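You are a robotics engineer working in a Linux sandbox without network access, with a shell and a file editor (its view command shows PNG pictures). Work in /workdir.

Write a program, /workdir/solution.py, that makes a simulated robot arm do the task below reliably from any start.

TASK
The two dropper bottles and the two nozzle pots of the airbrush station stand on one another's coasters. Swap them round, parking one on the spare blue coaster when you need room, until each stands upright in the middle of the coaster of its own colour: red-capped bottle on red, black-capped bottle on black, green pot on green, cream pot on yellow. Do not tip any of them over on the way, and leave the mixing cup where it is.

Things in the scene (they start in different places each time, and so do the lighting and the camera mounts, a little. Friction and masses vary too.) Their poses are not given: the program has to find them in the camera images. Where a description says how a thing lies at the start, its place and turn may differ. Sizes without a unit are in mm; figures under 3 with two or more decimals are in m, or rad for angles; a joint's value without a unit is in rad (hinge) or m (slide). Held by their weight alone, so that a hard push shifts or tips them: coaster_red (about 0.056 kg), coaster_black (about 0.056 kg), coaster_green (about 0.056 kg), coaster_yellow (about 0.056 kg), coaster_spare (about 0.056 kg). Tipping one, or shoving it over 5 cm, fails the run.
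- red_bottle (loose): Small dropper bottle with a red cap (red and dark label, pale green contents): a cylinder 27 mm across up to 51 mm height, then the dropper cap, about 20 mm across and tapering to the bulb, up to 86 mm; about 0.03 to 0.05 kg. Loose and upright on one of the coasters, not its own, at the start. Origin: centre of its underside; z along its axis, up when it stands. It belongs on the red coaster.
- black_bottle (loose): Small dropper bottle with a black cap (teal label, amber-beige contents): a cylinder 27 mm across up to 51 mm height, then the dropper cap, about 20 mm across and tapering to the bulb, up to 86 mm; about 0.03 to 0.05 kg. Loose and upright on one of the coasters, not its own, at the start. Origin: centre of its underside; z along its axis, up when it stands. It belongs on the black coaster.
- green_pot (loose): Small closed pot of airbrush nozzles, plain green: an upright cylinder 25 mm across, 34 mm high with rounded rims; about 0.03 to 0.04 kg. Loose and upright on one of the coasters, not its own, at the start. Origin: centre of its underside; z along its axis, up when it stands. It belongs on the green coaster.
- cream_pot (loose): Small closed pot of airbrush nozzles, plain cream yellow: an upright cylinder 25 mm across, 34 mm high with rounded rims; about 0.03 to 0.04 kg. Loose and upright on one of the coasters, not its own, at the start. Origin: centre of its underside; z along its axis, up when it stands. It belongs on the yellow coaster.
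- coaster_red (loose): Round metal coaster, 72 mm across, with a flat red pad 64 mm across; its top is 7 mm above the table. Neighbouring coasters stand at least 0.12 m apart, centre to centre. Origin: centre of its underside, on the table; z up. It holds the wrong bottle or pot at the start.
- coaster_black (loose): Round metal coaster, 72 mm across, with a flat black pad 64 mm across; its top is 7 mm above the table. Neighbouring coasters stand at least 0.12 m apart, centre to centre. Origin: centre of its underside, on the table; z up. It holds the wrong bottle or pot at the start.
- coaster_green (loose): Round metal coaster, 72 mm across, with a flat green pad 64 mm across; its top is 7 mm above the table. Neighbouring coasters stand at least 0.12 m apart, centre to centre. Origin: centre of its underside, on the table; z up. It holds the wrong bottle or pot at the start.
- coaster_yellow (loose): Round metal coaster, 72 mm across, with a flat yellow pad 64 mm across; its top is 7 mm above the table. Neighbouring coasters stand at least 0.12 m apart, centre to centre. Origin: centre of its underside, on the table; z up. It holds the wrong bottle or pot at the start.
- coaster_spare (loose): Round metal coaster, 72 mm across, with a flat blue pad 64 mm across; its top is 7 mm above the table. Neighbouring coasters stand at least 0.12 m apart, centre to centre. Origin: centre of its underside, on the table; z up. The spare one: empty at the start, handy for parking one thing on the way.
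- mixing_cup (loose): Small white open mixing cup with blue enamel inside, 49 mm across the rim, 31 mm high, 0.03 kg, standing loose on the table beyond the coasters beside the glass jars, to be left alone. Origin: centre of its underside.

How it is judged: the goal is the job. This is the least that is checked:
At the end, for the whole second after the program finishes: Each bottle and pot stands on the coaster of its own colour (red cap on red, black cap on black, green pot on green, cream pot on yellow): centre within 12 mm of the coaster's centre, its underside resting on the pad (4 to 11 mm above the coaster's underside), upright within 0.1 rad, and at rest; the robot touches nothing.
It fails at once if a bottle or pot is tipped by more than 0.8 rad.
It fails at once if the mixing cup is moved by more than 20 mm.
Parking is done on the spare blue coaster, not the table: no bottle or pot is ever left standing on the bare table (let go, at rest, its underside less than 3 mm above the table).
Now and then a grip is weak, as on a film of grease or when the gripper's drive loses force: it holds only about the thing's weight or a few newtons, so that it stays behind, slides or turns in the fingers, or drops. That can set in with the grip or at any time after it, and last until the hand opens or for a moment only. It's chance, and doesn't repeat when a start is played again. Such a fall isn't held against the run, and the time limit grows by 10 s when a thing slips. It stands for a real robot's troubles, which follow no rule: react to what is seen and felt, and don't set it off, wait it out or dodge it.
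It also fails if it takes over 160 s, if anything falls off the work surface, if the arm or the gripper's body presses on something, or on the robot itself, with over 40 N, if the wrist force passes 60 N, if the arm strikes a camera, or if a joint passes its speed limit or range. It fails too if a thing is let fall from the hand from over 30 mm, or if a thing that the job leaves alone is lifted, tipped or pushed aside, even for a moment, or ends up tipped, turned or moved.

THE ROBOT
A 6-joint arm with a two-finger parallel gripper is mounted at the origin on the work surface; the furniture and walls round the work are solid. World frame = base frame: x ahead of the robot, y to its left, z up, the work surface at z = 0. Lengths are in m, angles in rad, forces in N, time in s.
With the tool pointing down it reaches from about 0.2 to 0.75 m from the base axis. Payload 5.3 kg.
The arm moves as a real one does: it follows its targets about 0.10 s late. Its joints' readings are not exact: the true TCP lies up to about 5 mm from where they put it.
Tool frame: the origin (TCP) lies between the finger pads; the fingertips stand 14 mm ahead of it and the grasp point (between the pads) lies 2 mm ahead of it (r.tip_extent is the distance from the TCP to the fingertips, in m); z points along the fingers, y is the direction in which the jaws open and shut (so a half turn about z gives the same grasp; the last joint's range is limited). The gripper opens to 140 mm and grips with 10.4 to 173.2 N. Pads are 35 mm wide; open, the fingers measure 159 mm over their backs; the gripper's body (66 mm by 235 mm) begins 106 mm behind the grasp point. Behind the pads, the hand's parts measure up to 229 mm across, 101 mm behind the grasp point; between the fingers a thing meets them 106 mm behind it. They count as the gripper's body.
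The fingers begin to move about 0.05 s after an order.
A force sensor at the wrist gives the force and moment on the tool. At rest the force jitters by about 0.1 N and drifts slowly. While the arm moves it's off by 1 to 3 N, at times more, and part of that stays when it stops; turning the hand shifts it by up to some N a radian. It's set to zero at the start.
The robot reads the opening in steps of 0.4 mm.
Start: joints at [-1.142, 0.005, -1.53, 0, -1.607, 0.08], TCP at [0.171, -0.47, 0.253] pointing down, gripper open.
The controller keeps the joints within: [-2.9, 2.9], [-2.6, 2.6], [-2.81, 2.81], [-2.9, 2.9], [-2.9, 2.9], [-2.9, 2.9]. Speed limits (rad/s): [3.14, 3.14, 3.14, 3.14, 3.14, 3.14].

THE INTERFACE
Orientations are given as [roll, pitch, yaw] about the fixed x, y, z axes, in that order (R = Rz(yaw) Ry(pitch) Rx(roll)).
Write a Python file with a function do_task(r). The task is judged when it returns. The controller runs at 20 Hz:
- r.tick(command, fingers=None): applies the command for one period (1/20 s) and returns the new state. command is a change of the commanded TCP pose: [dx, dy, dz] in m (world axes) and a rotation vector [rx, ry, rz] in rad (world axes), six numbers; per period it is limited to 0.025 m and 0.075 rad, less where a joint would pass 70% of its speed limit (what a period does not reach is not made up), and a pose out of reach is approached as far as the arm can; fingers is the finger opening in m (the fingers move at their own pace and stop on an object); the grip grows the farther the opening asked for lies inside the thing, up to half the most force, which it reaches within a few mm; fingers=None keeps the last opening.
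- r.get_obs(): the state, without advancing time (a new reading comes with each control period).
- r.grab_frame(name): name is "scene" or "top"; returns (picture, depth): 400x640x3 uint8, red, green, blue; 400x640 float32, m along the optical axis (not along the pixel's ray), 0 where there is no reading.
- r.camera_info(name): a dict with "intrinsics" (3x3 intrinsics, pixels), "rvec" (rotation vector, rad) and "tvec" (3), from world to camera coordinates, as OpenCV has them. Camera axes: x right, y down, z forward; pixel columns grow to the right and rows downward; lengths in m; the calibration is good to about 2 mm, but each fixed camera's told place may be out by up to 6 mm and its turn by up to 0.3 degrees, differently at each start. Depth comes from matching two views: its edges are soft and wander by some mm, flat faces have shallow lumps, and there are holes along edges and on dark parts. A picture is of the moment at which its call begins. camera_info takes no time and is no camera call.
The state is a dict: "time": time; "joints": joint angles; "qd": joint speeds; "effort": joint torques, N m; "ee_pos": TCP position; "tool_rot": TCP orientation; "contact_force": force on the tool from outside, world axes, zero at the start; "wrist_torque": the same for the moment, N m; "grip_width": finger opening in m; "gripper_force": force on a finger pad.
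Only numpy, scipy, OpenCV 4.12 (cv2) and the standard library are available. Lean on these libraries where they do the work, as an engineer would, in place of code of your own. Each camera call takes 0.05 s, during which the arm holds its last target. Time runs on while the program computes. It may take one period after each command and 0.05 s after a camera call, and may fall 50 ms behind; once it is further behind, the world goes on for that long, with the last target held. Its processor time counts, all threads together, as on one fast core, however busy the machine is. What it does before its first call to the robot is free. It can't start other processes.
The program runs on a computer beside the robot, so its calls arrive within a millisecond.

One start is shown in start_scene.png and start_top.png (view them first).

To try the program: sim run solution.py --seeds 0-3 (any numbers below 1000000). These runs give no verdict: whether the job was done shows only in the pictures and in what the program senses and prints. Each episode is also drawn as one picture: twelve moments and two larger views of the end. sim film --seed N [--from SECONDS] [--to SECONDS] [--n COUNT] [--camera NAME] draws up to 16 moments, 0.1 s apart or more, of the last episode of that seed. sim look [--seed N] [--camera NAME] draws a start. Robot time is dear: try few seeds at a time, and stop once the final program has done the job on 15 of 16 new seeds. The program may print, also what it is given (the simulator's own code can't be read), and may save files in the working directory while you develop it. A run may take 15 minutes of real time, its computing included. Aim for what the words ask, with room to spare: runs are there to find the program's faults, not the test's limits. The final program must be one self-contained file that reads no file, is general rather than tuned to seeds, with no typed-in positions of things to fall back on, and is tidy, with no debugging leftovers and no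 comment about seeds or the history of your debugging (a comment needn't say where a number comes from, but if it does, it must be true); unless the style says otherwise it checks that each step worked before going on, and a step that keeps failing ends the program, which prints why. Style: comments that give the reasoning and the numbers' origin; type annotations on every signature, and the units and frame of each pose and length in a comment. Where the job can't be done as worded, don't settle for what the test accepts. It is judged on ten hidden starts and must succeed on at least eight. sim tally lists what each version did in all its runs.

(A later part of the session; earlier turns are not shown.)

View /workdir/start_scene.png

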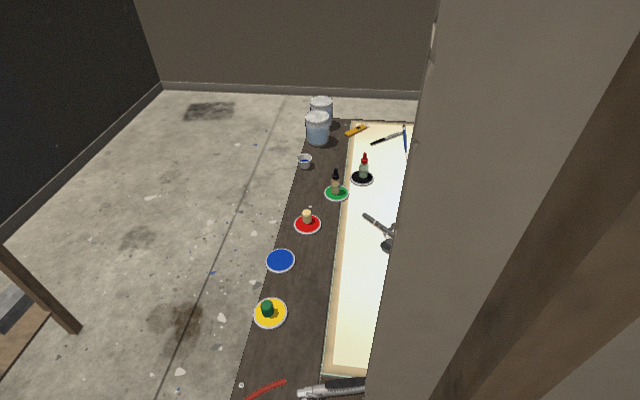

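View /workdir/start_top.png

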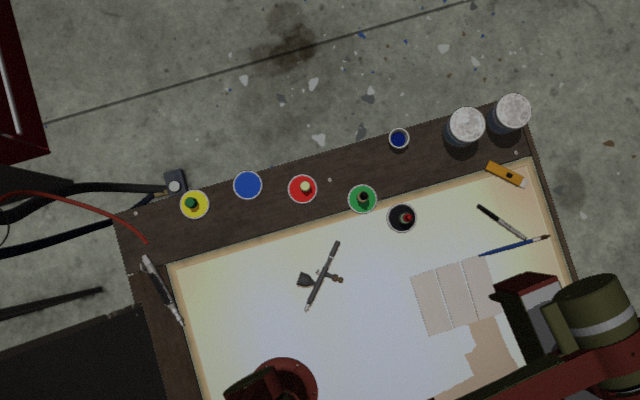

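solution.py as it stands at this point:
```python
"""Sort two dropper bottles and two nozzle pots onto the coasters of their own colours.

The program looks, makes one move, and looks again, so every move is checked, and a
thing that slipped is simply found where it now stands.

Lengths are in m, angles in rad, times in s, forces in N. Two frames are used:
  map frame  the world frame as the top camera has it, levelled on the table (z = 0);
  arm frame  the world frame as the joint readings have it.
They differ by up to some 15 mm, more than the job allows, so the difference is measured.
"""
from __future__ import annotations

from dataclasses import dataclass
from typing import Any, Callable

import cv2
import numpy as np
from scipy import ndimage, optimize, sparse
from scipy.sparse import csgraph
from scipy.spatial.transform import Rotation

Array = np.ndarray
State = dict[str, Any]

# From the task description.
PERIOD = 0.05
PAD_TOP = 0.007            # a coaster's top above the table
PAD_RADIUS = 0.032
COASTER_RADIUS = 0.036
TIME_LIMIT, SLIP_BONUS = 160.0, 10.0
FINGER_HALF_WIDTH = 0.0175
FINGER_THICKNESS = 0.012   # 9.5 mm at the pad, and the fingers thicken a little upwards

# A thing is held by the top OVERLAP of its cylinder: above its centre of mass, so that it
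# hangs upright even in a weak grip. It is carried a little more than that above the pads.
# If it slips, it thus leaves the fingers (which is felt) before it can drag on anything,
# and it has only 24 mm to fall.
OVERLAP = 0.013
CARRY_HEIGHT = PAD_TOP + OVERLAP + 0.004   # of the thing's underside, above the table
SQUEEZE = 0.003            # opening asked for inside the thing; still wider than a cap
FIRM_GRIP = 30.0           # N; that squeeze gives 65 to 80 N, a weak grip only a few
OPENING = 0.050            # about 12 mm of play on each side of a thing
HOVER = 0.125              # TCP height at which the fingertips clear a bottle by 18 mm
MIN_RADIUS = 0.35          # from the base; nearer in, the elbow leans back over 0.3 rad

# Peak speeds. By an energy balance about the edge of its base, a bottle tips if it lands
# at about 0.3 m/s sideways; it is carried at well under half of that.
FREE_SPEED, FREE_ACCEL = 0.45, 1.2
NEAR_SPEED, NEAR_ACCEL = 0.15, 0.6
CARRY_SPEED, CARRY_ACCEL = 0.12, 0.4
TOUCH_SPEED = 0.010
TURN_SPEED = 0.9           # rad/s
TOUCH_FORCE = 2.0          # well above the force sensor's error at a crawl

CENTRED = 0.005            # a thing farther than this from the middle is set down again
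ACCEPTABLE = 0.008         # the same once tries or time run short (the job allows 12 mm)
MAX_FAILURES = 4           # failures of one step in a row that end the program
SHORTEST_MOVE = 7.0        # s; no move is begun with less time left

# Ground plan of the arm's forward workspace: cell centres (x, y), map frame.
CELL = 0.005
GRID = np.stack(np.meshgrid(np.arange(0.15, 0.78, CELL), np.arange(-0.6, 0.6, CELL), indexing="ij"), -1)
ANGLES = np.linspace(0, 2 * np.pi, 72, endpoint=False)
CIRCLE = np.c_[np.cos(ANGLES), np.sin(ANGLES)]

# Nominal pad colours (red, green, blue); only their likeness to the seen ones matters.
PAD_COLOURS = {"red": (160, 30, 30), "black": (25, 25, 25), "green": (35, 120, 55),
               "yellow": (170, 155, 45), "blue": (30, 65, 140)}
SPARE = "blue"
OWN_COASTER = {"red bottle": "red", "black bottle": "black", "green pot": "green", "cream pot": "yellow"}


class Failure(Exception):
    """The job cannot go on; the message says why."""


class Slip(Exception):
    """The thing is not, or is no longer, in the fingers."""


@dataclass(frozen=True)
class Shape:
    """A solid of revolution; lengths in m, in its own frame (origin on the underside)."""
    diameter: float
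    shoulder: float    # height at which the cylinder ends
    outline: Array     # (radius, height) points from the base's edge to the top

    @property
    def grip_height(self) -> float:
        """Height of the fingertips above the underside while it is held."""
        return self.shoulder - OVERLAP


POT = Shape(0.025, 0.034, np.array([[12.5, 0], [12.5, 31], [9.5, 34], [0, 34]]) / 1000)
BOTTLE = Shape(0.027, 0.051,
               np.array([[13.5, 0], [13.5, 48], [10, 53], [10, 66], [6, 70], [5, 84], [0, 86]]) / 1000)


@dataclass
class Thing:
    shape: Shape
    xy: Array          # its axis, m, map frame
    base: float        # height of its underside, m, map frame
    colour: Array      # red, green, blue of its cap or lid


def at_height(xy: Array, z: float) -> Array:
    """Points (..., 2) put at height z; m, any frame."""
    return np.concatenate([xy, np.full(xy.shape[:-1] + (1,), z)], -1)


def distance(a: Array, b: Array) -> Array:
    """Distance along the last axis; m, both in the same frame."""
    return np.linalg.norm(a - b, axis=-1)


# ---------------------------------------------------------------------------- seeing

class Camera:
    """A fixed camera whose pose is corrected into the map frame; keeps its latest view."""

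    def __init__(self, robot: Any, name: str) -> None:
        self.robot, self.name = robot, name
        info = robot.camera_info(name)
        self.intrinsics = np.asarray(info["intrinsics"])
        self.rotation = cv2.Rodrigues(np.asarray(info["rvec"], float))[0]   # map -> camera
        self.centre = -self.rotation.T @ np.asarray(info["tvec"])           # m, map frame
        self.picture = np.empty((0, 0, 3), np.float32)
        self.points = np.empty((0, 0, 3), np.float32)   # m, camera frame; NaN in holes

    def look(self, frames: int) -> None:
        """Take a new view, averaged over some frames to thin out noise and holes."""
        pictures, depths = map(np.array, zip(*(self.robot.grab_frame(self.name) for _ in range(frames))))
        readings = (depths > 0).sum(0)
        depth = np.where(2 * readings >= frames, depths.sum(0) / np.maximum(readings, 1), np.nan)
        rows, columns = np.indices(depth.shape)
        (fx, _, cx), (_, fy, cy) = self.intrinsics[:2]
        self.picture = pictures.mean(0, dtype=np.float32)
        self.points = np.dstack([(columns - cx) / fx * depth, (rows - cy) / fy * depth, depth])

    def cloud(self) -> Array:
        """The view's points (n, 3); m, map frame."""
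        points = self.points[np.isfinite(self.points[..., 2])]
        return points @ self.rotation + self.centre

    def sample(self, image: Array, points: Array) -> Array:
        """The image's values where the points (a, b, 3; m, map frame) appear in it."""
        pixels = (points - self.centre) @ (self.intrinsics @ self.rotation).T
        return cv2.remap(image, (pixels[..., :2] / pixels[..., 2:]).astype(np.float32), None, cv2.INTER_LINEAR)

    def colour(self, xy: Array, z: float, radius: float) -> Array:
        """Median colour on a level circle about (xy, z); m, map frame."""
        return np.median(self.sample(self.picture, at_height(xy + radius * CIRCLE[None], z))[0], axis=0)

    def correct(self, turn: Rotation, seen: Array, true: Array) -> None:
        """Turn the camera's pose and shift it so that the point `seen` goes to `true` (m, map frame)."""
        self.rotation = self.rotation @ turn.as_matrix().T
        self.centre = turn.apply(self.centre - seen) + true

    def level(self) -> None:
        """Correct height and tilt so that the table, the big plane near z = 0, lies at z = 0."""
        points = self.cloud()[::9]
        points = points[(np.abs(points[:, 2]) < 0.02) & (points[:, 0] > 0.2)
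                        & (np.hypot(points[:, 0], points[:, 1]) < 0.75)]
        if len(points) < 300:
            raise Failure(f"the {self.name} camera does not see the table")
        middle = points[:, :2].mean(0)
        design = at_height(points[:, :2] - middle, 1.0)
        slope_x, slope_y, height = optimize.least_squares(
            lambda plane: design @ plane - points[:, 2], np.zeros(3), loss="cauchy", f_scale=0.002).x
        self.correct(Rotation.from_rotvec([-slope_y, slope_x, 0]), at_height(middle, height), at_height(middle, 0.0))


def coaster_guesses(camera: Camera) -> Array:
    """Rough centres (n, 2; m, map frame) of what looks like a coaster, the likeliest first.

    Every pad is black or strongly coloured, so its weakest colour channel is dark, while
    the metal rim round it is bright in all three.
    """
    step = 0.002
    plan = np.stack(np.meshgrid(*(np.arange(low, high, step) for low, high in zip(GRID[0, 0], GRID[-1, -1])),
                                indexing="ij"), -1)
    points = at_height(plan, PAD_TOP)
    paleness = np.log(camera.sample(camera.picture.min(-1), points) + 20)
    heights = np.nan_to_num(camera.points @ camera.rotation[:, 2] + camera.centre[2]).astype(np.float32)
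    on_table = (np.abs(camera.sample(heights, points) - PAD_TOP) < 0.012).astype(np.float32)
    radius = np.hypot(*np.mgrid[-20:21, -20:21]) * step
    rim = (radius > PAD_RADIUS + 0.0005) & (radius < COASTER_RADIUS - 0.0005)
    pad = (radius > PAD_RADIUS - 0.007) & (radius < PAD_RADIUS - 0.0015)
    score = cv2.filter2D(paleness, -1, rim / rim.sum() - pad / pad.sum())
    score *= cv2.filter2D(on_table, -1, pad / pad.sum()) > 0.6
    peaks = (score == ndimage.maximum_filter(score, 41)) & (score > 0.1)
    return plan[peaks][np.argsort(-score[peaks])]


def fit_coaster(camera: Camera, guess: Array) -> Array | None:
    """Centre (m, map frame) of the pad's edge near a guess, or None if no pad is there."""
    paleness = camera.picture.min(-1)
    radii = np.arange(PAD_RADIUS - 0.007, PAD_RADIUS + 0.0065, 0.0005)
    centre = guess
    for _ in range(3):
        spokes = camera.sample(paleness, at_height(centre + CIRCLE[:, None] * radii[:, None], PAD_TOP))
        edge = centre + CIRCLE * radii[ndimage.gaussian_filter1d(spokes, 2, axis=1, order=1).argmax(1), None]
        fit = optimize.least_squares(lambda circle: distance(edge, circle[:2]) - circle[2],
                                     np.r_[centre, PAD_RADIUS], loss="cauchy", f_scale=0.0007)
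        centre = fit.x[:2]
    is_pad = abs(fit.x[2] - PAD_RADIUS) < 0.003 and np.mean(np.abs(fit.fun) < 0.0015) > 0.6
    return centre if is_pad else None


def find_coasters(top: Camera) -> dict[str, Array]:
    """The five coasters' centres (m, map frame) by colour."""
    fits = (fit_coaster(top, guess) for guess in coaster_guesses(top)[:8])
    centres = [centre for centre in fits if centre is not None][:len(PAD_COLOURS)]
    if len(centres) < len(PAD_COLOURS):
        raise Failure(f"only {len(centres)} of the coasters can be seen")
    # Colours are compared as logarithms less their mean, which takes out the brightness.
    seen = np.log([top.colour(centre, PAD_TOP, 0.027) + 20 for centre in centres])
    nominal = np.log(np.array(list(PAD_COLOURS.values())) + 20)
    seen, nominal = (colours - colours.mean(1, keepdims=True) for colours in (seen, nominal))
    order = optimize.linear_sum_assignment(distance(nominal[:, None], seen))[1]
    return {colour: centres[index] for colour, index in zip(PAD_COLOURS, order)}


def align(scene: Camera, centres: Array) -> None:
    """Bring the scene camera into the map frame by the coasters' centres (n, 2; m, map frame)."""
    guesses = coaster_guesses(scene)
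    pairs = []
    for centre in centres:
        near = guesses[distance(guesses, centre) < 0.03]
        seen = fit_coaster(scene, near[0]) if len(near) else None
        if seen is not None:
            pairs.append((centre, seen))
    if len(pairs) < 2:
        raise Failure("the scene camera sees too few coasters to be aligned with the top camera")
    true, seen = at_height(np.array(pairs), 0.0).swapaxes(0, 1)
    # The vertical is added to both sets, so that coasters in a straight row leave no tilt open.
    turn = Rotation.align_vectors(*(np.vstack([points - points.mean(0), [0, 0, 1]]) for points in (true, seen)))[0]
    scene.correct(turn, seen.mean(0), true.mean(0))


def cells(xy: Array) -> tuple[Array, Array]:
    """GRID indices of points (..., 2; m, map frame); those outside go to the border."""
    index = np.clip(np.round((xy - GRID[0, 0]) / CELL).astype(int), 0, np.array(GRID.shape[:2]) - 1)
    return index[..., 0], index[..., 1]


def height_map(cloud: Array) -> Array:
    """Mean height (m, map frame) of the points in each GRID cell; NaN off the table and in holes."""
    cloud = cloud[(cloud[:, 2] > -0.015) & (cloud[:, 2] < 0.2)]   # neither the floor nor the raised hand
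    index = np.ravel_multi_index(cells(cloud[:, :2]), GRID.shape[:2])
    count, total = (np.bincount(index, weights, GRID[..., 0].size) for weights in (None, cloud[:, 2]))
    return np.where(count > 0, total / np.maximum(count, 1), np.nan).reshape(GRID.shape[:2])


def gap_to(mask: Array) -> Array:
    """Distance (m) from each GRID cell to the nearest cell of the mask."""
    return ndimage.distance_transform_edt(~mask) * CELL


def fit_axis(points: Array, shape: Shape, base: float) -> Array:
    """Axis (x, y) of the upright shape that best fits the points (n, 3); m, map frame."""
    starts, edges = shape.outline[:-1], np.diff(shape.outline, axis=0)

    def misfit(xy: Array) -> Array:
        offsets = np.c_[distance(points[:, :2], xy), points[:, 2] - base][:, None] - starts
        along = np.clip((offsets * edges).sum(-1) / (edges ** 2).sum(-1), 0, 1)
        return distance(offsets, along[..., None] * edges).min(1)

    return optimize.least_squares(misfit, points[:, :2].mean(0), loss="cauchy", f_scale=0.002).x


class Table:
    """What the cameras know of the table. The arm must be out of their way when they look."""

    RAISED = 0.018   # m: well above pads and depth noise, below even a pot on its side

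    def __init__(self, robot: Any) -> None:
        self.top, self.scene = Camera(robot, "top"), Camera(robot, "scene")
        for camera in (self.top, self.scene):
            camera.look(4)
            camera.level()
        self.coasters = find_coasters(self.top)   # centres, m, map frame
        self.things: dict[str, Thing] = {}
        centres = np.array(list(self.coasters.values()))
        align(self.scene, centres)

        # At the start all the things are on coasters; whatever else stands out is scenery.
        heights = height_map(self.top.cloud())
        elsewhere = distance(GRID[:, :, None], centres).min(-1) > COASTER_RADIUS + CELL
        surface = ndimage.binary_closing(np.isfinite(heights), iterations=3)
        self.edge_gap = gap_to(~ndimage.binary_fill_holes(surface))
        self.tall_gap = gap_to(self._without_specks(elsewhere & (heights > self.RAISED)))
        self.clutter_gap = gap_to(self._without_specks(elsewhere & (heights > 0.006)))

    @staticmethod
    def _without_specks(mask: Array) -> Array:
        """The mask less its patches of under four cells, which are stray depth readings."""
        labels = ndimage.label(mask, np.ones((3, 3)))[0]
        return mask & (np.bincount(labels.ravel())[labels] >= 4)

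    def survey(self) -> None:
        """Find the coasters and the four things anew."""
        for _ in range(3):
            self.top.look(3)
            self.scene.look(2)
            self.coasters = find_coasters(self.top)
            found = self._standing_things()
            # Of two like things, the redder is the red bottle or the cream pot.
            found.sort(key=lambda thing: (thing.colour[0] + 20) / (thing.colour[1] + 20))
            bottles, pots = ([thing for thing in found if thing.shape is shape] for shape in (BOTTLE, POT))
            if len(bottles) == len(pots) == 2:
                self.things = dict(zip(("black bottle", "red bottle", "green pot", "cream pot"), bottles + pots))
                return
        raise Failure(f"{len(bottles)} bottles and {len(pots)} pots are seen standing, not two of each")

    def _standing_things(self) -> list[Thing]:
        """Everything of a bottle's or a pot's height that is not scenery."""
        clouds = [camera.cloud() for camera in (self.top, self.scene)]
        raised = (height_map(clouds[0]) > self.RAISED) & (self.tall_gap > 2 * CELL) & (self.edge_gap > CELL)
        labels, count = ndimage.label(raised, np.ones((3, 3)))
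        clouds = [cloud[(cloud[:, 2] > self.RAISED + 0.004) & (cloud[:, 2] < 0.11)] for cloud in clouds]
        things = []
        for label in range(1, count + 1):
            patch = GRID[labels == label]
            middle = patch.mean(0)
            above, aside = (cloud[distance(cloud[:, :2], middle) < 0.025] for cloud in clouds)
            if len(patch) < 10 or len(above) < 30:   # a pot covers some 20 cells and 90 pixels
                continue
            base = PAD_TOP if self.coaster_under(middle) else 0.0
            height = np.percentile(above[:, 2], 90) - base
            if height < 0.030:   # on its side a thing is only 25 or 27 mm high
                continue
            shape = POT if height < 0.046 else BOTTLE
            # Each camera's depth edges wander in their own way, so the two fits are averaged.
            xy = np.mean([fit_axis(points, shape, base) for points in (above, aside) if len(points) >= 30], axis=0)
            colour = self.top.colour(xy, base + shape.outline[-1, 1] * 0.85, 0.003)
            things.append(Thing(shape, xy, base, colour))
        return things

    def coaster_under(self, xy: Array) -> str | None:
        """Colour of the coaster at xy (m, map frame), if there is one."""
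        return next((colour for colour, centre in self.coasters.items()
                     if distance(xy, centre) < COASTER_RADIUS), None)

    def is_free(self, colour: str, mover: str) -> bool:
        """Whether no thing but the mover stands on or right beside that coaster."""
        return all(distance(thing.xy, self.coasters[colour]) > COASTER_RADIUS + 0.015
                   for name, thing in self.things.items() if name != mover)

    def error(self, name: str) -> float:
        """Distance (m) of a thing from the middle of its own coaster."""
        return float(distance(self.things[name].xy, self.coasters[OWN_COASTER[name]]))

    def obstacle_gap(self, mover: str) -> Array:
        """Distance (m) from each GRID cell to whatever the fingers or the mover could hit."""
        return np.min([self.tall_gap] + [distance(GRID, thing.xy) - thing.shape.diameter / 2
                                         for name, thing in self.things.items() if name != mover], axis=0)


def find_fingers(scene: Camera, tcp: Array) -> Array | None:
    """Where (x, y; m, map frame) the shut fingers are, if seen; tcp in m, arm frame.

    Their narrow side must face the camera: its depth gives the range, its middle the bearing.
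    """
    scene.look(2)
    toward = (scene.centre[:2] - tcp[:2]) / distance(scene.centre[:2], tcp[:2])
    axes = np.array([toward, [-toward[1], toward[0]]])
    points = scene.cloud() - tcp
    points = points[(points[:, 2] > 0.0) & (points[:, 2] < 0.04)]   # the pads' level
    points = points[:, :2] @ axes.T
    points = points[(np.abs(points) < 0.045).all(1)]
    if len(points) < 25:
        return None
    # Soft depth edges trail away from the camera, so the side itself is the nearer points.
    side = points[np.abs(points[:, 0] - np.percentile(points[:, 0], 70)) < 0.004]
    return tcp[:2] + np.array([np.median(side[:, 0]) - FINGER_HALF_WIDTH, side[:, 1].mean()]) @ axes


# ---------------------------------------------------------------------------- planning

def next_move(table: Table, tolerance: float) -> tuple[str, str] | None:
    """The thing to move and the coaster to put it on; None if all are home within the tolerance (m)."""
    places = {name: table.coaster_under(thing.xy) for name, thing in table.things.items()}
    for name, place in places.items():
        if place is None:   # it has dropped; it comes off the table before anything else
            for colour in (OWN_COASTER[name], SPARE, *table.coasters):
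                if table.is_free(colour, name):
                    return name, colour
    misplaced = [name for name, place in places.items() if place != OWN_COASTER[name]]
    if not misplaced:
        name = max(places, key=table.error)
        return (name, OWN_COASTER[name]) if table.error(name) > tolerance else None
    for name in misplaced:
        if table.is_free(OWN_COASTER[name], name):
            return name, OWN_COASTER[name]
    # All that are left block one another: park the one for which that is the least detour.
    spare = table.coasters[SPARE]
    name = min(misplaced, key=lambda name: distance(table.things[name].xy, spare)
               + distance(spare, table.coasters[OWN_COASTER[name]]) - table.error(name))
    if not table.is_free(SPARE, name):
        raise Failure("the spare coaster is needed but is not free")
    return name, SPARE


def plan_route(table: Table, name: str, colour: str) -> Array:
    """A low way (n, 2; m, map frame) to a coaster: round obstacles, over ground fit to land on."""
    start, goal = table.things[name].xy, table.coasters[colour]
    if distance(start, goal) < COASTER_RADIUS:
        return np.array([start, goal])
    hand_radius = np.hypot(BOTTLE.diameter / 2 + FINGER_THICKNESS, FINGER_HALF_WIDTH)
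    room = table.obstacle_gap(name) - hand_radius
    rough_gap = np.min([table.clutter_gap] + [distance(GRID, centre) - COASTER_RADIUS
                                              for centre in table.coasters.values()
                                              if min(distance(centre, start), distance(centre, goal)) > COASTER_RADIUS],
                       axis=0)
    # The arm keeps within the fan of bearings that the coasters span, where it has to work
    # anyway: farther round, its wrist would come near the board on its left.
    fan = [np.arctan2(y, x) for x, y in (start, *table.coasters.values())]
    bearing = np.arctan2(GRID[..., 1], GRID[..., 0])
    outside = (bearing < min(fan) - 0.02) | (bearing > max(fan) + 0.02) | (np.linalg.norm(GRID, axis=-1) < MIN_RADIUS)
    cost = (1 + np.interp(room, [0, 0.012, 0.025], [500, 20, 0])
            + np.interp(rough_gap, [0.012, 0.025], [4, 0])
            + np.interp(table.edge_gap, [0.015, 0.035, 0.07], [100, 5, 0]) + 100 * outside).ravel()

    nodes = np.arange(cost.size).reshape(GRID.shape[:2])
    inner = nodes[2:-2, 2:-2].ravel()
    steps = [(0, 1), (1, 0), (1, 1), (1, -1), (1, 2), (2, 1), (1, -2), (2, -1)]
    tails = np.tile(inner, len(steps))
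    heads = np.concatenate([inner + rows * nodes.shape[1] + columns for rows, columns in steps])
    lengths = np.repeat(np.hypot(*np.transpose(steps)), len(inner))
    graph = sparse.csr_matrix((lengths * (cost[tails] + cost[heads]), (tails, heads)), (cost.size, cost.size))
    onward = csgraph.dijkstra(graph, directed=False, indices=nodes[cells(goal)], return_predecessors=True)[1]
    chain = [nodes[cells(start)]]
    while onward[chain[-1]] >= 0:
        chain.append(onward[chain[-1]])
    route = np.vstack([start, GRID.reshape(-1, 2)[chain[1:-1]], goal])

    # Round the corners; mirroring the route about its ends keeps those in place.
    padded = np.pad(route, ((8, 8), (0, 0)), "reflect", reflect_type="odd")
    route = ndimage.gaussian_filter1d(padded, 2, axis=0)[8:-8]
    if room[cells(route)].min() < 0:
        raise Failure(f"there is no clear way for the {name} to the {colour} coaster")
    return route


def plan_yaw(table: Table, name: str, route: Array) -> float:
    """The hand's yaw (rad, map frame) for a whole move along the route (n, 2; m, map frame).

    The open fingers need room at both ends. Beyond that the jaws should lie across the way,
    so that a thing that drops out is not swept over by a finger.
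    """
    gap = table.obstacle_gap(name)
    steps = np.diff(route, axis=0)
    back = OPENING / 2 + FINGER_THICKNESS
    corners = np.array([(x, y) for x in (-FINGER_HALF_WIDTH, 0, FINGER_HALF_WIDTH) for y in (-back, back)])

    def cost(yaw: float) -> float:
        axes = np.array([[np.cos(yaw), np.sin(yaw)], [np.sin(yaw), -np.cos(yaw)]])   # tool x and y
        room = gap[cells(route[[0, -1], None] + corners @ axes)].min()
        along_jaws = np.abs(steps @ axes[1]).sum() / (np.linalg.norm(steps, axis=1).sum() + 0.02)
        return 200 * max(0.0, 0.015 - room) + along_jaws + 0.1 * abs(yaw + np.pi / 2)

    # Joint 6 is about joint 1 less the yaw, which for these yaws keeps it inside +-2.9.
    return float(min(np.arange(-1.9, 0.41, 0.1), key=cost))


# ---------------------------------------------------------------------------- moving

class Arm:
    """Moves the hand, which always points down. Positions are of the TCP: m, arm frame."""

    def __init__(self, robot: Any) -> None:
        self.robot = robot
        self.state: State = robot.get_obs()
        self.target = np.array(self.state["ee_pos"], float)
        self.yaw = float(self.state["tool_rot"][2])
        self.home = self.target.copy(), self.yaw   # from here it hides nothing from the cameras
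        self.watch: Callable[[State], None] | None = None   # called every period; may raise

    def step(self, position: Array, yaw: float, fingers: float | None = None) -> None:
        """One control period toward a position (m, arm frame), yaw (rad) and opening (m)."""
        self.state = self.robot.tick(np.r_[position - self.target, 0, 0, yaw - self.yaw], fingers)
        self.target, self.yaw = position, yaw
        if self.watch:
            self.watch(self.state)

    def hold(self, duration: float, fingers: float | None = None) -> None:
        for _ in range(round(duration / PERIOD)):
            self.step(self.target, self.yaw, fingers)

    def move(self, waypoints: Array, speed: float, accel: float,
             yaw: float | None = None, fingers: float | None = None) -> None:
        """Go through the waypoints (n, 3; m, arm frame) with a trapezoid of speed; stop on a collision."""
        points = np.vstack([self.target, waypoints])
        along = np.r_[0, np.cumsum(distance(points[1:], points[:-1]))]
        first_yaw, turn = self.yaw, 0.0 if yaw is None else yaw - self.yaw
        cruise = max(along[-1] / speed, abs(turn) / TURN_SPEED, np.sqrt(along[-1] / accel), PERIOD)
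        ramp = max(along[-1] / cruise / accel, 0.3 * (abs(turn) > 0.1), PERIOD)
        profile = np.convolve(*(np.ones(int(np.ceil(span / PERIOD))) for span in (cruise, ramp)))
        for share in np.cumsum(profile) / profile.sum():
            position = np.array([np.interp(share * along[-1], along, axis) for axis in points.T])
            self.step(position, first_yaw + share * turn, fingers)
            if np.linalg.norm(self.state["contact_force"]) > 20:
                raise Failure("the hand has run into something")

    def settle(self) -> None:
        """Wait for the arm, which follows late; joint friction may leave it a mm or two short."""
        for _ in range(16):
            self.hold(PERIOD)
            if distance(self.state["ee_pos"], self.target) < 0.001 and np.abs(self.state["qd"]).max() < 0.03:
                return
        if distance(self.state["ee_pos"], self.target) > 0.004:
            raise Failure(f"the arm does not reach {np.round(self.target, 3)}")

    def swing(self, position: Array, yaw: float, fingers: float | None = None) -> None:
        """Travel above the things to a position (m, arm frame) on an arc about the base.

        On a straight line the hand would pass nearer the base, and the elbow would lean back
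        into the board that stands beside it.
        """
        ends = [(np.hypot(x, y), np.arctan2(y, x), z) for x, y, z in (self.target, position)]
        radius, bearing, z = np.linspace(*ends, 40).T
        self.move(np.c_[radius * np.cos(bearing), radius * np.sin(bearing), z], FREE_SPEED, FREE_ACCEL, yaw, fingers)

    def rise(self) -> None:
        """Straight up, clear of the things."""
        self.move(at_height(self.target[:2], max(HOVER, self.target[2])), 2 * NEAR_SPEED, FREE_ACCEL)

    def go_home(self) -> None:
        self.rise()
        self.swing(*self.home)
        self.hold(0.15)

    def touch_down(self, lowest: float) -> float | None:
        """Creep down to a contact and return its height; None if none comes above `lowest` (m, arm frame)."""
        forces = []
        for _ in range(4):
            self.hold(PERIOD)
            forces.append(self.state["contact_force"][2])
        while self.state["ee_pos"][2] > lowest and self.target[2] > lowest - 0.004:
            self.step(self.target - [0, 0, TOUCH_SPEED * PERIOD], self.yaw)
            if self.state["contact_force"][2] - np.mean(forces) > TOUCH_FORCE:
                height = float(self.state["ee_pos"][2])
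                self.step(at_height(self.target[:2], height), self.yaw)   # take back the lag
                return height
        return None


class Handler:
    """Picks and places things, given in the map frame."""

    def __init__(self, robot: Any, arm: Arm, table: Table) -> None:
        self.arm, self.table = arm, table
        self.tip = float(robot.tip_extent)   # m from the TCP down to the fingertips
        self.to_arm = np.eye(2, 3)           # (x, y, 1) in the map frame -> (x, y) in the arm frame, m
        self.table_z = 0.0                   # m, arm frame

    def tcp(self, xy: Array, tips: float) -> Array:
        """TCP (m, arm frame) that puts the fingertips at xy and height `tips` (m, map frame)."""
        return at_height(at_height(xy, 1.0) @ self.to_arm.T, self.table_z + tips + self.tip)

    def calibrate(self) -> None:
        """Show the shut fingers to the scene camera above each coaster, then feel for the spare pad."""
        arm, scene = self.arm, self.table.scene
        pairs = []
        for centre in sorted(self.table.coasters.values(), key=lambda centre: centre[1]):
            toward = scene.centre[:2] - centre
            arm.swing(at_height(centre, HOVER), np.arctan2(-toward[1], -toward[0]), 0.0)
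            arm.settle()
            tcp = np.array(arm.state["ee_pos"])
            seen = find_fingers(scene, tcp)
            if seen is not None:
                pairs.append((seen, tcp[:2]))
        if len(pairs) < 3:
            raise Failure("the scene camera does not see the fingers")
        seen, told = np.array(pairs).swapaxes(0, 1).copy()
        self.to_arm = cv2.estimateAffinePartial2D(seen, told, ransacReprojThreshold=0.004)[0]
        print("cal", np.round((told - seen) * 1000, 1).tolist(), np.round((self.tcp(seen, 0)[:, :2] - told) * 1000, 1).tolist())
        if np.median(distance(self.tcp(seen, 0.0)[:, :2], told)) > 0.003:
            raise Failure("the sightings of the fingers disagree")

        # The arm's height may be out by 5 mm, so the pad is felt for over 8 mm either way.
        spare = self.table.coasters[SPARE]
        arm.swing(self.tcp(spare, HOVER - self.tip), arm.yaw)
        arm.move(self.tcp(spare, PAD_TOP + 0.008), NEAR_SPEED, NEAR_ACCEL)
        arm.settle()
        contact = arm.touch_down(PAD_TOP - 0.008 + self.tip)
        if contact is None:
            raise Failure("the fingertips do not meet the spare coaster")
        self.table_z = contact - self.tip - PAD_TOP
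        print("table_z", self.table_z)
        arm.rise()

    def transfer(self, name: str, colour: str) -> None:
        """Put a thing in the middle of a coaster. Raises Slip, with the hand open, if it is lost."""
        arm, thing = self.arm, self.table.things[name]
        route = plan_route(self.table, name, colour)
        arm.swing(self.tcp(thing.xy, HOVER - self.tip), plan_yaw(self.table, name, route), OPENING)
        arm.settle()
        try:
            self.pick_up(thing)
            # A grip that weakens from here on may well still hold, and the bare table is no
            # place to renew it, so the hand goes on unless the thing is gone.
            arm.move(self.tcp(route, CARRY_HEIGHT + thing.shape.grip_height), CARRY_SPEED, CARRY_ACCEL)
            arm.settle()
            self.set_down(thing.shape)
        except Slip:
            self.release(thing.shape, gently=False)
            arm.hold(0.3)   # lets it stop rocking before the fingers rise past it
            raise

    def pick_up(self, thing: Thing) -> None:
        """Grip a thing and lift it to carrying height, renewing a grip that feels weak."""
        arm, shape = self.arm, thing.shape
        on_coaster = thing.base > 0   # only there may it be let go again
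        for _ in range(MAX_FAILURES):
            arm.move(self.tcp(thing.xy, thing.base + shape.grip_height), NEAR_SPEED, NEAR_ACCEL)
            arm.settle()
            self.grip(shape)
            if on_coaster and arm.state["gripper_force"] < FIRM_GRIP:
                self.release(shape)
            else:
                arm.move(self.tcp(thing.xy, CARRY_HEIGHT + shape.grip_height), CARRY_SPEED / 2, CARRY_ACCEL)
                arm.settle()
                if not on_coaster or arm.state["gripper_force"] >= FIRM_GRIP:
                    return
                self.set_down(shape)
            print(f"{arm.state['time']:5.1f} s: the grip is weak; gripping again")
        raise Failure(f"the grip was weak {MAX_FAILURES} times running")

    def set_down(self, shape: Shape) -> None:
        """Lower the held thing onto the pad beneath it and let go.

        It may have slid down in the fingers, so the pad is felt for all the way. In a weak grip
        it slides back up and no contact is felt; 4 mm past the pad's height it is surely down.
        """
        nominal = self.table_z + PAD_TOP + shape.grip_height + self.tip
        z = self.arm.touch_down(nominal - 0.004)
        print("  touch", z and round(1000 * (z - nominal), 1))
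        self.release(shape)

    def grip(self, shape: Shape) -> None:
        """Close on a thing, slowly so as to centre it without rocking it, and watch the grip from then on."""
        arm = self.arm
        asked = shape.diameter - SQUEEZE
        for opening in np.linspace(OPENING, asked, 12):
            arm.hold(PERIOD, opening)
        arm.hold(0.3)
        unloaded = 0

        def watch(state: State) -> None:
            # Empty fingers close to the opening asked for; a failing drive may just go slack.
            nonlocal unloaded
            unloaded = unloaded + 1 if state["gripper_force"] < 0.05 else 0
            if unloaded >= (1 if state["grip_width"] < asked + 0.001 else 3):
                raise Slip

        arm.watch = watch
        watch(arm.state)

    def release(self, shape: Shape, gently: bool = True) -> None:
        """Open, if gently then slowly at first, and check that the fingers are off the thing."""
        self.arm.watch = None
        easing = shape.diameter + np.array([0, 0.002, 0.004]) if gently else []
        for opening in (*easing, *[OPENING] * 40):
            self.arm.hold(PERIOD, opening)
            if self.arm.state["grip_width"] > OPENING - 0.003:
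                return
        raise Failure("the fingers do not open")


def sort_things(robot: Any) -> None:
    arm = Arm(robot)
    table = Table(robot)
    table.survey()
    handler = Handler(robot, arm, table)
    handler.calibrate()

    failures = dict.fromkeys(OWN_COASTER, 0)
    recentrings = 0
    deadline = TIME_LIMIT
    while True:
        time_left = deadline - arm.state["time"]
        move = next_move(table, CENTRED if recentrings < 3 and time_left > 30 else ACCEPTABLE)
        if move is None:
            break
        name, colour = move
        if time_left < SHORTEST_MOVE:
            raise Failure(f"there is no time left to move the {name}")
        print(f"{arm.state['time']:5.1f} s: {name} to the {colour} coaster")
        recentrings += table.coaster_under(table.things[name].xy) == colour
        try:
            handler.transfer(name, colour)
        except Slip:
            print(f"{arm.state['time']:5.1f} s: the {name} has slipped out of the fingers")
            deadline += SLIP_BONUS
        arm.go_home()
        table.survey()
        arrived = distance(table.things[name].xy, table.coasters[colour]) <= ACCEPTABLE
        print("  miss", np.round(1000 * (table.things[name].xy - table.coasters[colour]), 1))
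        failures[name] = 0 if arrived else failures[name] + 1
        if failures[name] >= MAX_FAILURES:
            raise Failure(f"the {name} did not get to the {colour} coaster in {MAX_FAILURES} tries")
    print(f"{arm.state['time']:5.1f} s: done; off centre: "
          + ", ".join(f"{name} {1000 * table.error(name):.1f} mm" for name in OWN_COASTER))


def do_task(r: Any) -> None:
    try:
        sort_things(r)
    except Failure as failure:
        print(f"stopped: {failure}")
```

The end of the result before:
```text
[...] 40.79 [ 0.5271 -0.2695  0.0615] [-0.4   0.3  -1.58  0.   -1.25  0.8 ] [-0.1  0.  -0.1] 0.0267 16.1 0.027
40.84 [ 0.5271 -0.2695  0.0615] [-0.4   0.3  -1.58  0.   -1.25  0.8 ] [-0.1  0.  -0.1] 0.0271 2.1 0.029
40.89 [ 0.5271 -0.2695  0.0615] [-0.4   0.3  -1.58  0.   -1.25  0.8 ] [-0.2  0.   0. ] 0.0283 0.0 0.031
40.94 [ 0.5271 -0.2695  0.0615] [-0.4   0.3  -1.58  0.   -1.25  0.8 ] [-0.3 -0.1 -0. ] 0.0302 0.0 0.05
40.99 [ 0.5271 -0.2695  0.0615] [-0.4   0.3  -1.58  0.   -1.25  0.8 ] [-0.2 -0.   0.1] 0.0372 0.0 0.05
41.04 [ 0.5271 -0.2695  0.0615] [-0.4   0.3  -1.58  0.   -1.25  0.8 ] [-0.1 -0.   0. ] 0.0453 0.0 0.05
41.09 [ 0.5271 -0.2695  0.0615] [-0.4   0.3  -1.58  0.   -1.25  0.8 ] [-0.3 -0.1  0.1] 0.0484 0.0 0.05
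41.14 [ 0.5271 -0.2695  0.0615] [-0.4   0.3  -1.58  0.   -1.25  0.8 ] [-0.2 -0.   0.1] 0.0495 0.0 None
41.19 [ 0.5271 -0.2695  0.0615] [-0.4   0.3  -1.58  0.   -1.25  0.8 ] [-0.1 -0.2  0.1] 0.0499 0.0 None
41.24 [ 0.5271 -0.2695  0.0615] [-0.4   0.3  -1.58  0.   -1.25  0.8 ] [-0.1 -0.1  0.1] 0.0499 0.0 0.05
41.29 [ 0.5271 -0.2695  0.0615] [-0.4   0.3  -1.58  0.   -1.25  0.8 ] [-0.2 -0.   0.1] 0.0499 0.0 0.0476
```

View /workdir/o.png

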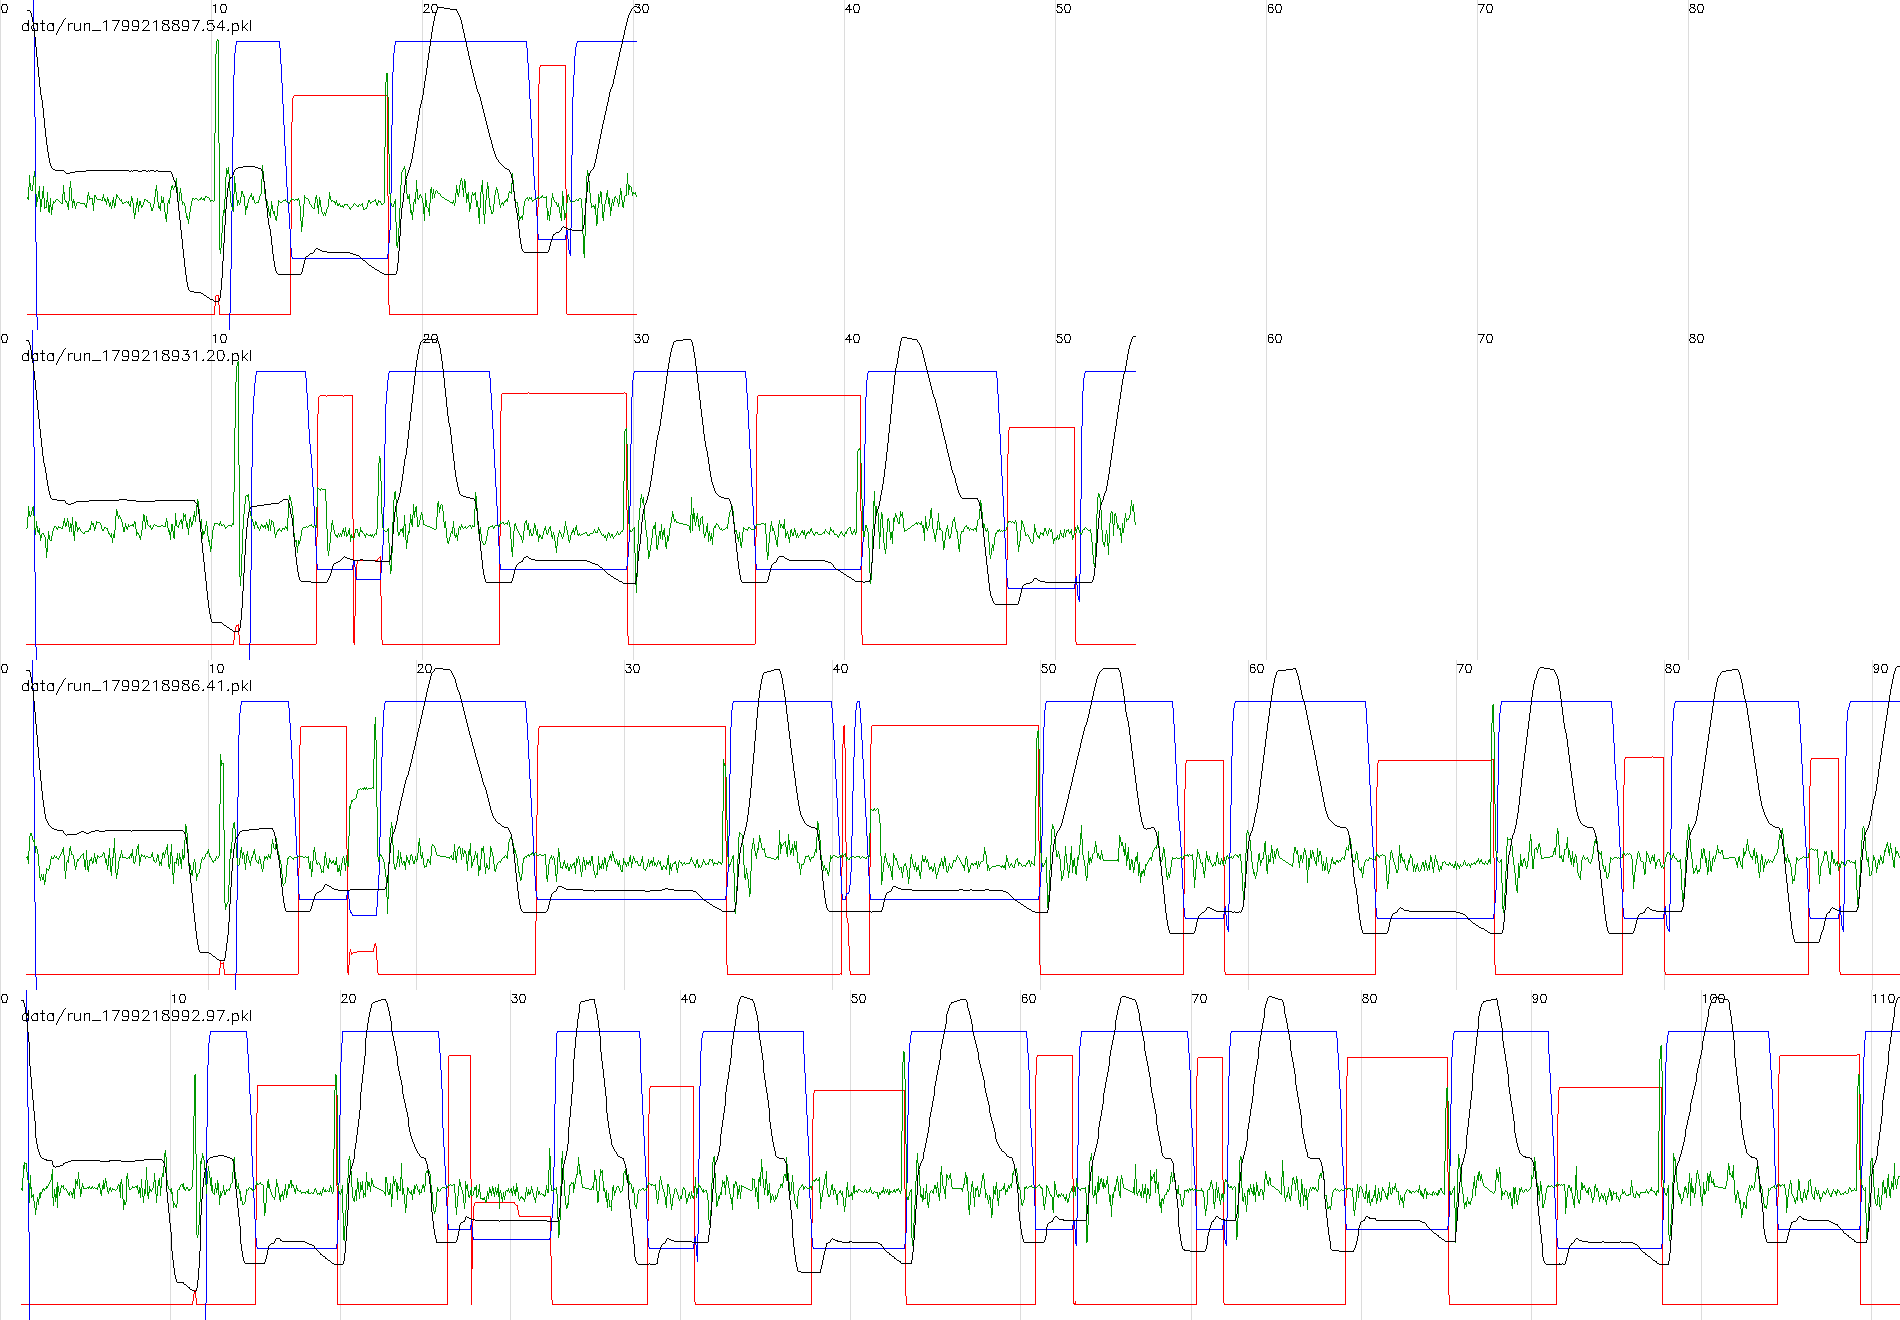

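```bash
cd /workdir; python3 - <<'E'
t=open('solution.py').read()
def rep(a,b):
    global t
    assert t.count(a)==1,(a,t.count(a));t=t.replace(a,b)
def between(a,b,new):
    global t
    i=t.index(a);j=t.index(b,i);t=t[:i]+new+t[j:]
between("# A thing is held by","SQUEEZE =",'''# A thing that falls free easily tips over. So it is gripped well down its side and carried
# just above the pads: if it slides, it meets the table while the fingers still guide it.
CARRY_HEIGHT = 0.014       # of its underside above the table; the arm wanders by about 3 mm
''')
between("# Peak speeds.","FREE_SPEED,","# Peak speeds (m/s) and accelerations (m/s^2). The arm follows 0.1 s late, so from carrying\n# speed it stops in about 10 mm, less than half a pad's width.\n")
rep("CARRY_SPEED, CARRY_ACCEL = 0.12, 0.4","CARRY_SPEED, CARRY_ACCEL = 0.10, 0.4")
rep("FINGER_THICKNESS = 0.012   # 9.5 mm at the pad, and the fingers thicken a little upwards\n","FINGER_THICKNESS = 0.012   # 9.5 mm at the pad, and the fingers thicken a little upwards\n")
rep("a weak grip only a few","a weak grip far less")
between("    shoulder: float ","@dataclass\nclass Thing",'''    grip_height: float   # of the fingertips; the pads then bear about its centre of mass or above
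    shoulder: float      # above this it is narrower than the opening that grips it
    outline: Array       # (radius, height) points from the base's edge to the top

    @property
    def safe_height(self) -> float:
        """Carrying height (m) at which it clears the pads by 3 mm however far it has slid down."""
        return self.shoulder - self.grip_height + PAD_TOP + 0.003


POT = Shape(0.025, 0.010, 0.034, np.array([[12.5, 0], [12.5, 31], [9.5, 34], [0, 34]]) / 1000)
BOTTLE = Shape(0.027, 0.025, 0.057,
               np.array([[13.5, 0], [13.5, 48], [10, 53], [10, 66], [6, 70], [5, 84], [0, 86]]) / 1000)
HAND_RADIUS = np.hypot(BOTTLE.diameter / 2 + FINGER_THICKNESS, FINGER_HALF_WIDTH)   # fingers shut on a thing


''')
between("    hand_radius = ","    # The arm keeps",'''    room = table.obstacle_gap(name) - HAND_RADIUS
    others = [centre for centre in table.coasters.values()
              if min(distance(centre, start), distance(centre, goal)) > COASTER_RADIUS]
    rim_gap = distance(GRID[:, :, None], np.array(others)).min(-1) - COASTER_RADIUS
''')
rep('''            + np.interp(rough_gap, [0.012, 0.025], [4, 0])
''','''            + np.interp(table.clutter_gap - HAND_RADIUS, [0, 0.010], [15, 0])
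            + np.interp(rim_gap, [0.012, 0.025], [4, 0])
''')
rep("    gap = table.obstacle_gap(name)\n","    gap = np.minimum(table.obstacle_gap(name), table.clutter_gap)\n")
rep("so that a thing that drops out is not swept over by a finger.","so that a thing that comes out of the grip is not swept over by a finger.")
rep('''yaw: float | None = None, fingers: float | None = None) -> None:
        """Go through the waypoints (n, 3; m, arm frame) with a trapezoid of speed; stop on a collision."""''','''yaw: float | None = None, fingers: float | None = None,
             until: Callable[[], bool] | None = None) -> None:
        """Go through the waypoints (n, 3; m, arm frame) with a trapezoid of speed, or stop short `until`."""''')
rep('''            position = np.array([np.interp(share''','''            if until and until():
                return
            position = np.array([np.interp(share''')
between("            self.pick_up(thing)","    def set_down(",'''            self.pick_up(thing)
            self.carry(thing.shape, route)
            self.set_down(thing.shape)
        except Slip:
            self.release(thing.shape, gently=False)
            arm.hold(0.3)   # lets it stop rocking before the fingers rise past it
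            raise

    def pick_up(self, thing: Thing) -> None:
        """Grip a thing and lift it to carrying height; on a coaster, renew a grip that falters."""
        arm, shape = self.arm, thing.shape
        on_coaster = thing.base > 0   # only there may it be let go again
        for _ in range(MAX_FAILURES):
            arm.move(self.tcp(thing.xy, thing.base + shape.grip_height), NEAR_SPEED, NEAR_ACCEL)
            arm.settle()
            self.grip(shape)
            if self.faltered and on_coaster:
                self.release(shape)
            else:
                arm.move(self.tcp(thing.xy, CARRY_HEIGHT + shape.grip_height), LIFT_SPEED, CARRY_ACCEL)
                arm.settle()
                if not (self.faltered and on_coaster):
                    return
                self.set_down(shape)
            print(f"{arm.state['time']:5.1f} s: the grip is weak; gripping again")
        raise Failure(f"the grip was weak {MAX_FAILURES} times running")

    def carry(self, shape: Shape, route: Array) -> None:
        """Carry the held thing along the route (n, 2; m, map frame)."""
        arm = self.arm
        low = self.tcp(route, CARRY_HEIGHT + shape.grip_height)
        if self.table.clutter_gap[cells(route)].min() > HAND_RADIUS - CELL:
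            arm.move(low, CARRY_SPEED, CARRY_ACCEL, until=lambda: self.faltered)
            if self.faltered:
                print(f"{arm.state['time']:5.1f} s: the grip falters; stopping to see if it holds")
                arm.hold(0.4)
        if distance(arm.target, low[-1]) > 0.001:
            # The way leads over clutter, or the thing may have slid down, even to the table. Lifted
            # to the safe height, it either stays behind, upright, or hangs clear of the coasters.
            rest = self.tcp(route, shape.safe_height + shape.grip_height)[distance(low, arm.target).argmin():]
            arm.move(at_height(arm.target[:2], rest[0, 2]), LIFT_SPEED, CARRY_ACCEL)
            arm.hold(0.4)
            arm.move(rest, CARRY_SPEED * 0.7, CARRY_ACCEL / 2)
        arm.settle()

''')
between("        unloaded = 0\n","        arm.watch = watch",'''        firm = max(FIRM_GRIP, 0.85 * arm.state["gripper_force"])   # a sound grip is steady within 1 N
        unloaded, self.faltered = 0, False

        def watch(state: State) -> None:
            nonlocal unloaded
            self.faltered |= state["gripper_force"] < firm
            # Empty fingers close to the opening asked for; a failing drive may just go slack.
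            unloaded = unloaded + 1 if state["gripper_force"] < 0.05 else 0
            if unloaded >= (1 if state["grip_width"] < asked + 0.001 else 6):
                raise Slip

''')
rep('''        self.table_z = 0.0                   # m, arm frame
''','''        self.table_z = 0.0                   # m, arm frame
        self.faltered = False                # whether the present grip has felt weak at any time
''')
rep("TOUCH_SPEED = 0.010\n","LIFT_SPEED, TOUCH_SPEED = 0.04, 0.010\n")
open('solution.py','w').write(t)
E
cat > inj.txt <<'E'
import random
_st = dict(n=0, at=None, asked=None, drops=0, k=None, mode=None, z=0)
def inject(s, c, f):
    st = _st
    if f is not None:
        if 0.02 < f < 0.0245: st.update(asked=f, n=0, at=random.randint(2, 40) if st["drops"] < 4 and random.random() < 0.8 else None)
        elif f > 0.0245: st.update(at=None, k=None)
        return f
    if st["k"] is not None:
        st["k"] += 1
        rise = s.log[-1][0]["ee_pos"][2] - st["z"]
        if (st["mode"] == "moment" and st["k"] == 4) or rise > (0.012 if st["asked"] < 0.023 else 0.019):
            st["k"] = None
            return st["asked"]
        return st["asked"] + 0.0033
    if st["at"] is not None and np.hypot(c[0], c[1]) > 0.001:
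        st["n"] += 1
        if st["n"] == st["at"]:
            st.update(k=0, at=None, mode=random.choice(["moment", "lasting", "lasting"]), z=s.log[-1][0]["ee_pos"][2]); st["drops"] += 1
            print("   INJECT", st["mode"], round(s.log[-1][0]["time"], 2), s.log[-1][0]["ee_pos"].round(3), np.round(np.array(c[:2]) * 20, 2))
            return st["asked"] + 0.0025
    return f
def fake(o):
    if _st["k"] is not None: o = dict(o, gripper_force=max(o["gripper_force"], 2.0))
    return o
E
sed -i 's/o = r.tick(c, f);/o = fake(r.tick(c, f));/' wrap.txt; echo 'def fake(o): return o' >> wrap.txt
python3 - <<'E'
import pickle,glob,numpy as np
for f in sorted(glob.glob('/workdir/data/run_*')):
    log=pickle.load(open(f,'rb'))[0];tz=log[0][0]['ee_pos'][2]+np.cumsum([c[2] for _,c,_ in log])
    e=np.array([o['ee_pos'][2]-z for (o,c,_),z in zip(log,tz) if o['gripper_force']>30 and np.hypot(c[0],c[1])>.0005]);print(e.min(),e.max())
E
rm data/run_*; cat solution.py wrap.txt inj.txt > dbg.py; time sim run dbg.py --seeds 6-9
```

```text
-0.000399197616221085 0.0037258148379599315
-0.0006107513457748182 0.004155418116447068
-0.0006135577677211235 0.0048546402155948964
-0.0006024844518565595 0.003647465140448114
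seed 6: ran (116.93 s, 2.83 s of it while the program computed)
  peaks (forces smoothed over 0.04 s; joint_speed as a share of its limit): {'wrist_N': 17.47, 'joint_speed': 0.51}
  printed:
    cal [[-0.2, -0.4], [1.2, 1.2], [0.6, 0.5], [1.5, 1.2], [2.4, 1.4]] [[0.2, 0.5], [-0.7, -0.6], [0.4, 0.2], [0.3, -0.3], [-0.2, 0.2]]
    table_z 0.001743054058603766
     11.9 s: red bottle to the blue coaster
      touch 6.0
     17.4 s: the grip is weak; gripping again
       INJECT lasting 19.77 [ 0.477 -0.124  0.055] [-0.03 -0.05]
     19.9 s: the grip falters; stopping to see if it holds
      touch 28.5
      miss [-0.7 -0.6]
     26.5 s: black bottle to the black coaster
       INJECT lasting 33.24 [ 0.511 -0.241  0.055] [-0.   0.1]
     33.3 s: the grip falters; stopping to see if it holds
     35.0 s: the black bottle has slipped out of the fingers
      miss [  30.8 -101. ]
     36.9 s: black bottle to the black coaster
     41.9 s: the grip falters; stopping to see if it holds
       INJECT moment 44.79 [ 0.485 -0.148  0.083] [-0.01  0.07]
     45.6 s: the black bottle has slipped out of the fingers
      miss [  5.  -11.5]
     47.6 s: red bottle to the red coaster
       INJECT lasting 52.64 [ 0.448 -0.232  0.059] [ 0.04 -0.09]
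     52.7 s: the grip falters; stopping to see if it holds
     54.5 s: the red bottle has slipped out of the fingers
      miss [-48.6 149.4]
     56.3 s: red bottle to the red coaster
      touch 0.8
      miss [ 1.7 -0.9]
     66.2 s: green pot to the blue coaster
      touch 0.5
      miss [ 0.8 -2.6]
     80.8 s: cream pot to the yellow coaster
      touch 0.0
      miss [ 1.2 -0.1]
     93.1 s: green pot to the green coaster
      touch 0.2
      miss [1.5 2.6]
    105.8 s: black bottle to the black coaster
      touch 0.2
      miss [1.5 0.7]
    115.1 s: done; off centre: red bottle 1.1 mm, black bottle 1.6 mm, green pot 2.3 mm, cream pot 1.2 mm
    data/run_1799219407.23.pkl
seed 7: ran (35.53 s, 1.48 s of it while the program computed)
  peaks (forces smoothed over 0.04 s; joint_speed as a share of its limit): {'wrist_N': 9.12, 'joint_speed': 0.37}
  printed:
    cal [[-2.0, -1.3], [-1.8, -2.6], [0.1, -0.8], [0.4, -1.4], [2.0, -1.0]] [[-0.1, -0.0], [0.4, 0.5], [-0.8, -0.5], [0.5, 0.1], [-0.1, -0.1]]
    table_z 0.0022131581371999916
     11.2 s: red bottle to the blue coaster
      touch 0.5
      miss [ 0.8 -0.9]
     21.4 s: black bottle to the black coaster
     27.4 s: the grip falters; stopping to see if it holds
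       INJECT moment 29.33 [0.425 0.218 0.086] [-0.04 -0.05]
     30.2 s: the black bottle has slipped out of the fingers
    stopped: 1 bottles and 2 pots are seen standing, not two of each
    data/run_1799219310.37.pkl
seed 8: ran (108.44 s, 2.24 s of it while the program computed)
  peaks (forces smoothed over 0.04 s; joint_speed as a share of its limit): {'wrist_N': 19.62, 'joint_speed': 0.4}
  printed:
    cal [[0.9, -0.5], [1.5, -0.2], [1.2, 0.6], [3.1, 1.3], [2.7, 1.8]] [[-0.1, -0.0], [-0.1, 0.1], [0.8, -0.1], [-0.6, -0.2], [0.1, 0.2]]
    table_z 0.0018593077171965818
     12.1 s: cream pot to the blue coaster
       INJECT lasting 17.83 [ 0.447 -0.256  0.04 ] [0.   0.04]
     17.9 s: the grip falters; stopping to see if it holds
      touch None
      miss [1.  0.2]
     22.1 s: red bottle to the red coaster
      touch 0.6
      miss [ 1.2 -3.2]
     36.0 s: cream pot to the yellow coaster
       INJECT moment 41.52 [ 0.423 -0.201  0.041] [-0.04  0.09]
     41.6 s: the grip falters; stopping to see if it holds
      touch 15.0
      miss [0.9 2.3]
     52.8 s: black bottle to the blue coaster
       INJECT moment 58.78 [0.426 0.232 0.056] [-0.04 -0.07]
     58.9 s: the grip falters; stopping to see if it holds
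      touch 9.6
      miss [-0.  -2.9]
     73.1 s: green pot to the green coaster
       INJECT lasting 80.2 [0.41  0.064 0.04 ] [0.  0.1]
     80.3 s: the grip falters; stopping to see if it holds
     81.9 s: the green pot has slipped out of the fingers
      miss [ -11.  -143.5]
     84.3 s: green pot to the green coaster
      touch 0.6
      miss [2.5 0.4]
     96.2 s: black bottle to the black coaster
      touch -0.0
      miss [2.1 1. ]
    106.6 s: done; off centre: red bottle 3.3 mm, black bottle 2.3 mm, green pot 3.0 mm, cream pot 1.8 mm
    data/run_1799219383.93.pkl
seed 9: ran (34.81 s, 1.46 s of it while the program computed)
  peaks (forces smoothed over 0.04 s; joint_speed as a share of its limit): {'wrist_N': 13.55, 'joint_speed': 0.37}
  printed:
    cal [[-6.4, -3.8], [-5.7, -3.5], [-5.0, -3.7], [-5.6, -3.3], [-5.4, -3.6]] [[0.4, 0.1], [-0.1, -0.1], [-0.6, 0.1], [0.2, -0.2], [0.2, 0.2]]
    table_z 0.0016852571248220346
     10.8 s: green pot to the blue coaster
      touch 0.1
      miss [-0.2  0.9]
     20.2 s: black bottle to the black coaster
     25.5 s: the grip is weak; gripping again
       INJECT lasting 27.63 [0.415 0.222 0.057] [-0.02 -0.1 ]
     27.7 s: the grip falters; stopping to see if it holds
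     29.4 s: the black bottle has slipped out of the fingers
    stopped: 1 bottles and 2 pots are seen standing, not two of each
    data/run_1799219298.25.pkl
seed 6 drawn, picture: /workdir/pics/film_22_6.png
seed 7 drawn, picture: /workdir/pics/film_22_7.png
seed 8 drawn, picture: /workdir/pics/film_22_8.png
seed 9 drawn, picture: /workdir/pics/film_22_9.png
4 run

real	3m11.897s
user	0m0.041s
sys	0m0.016s
```

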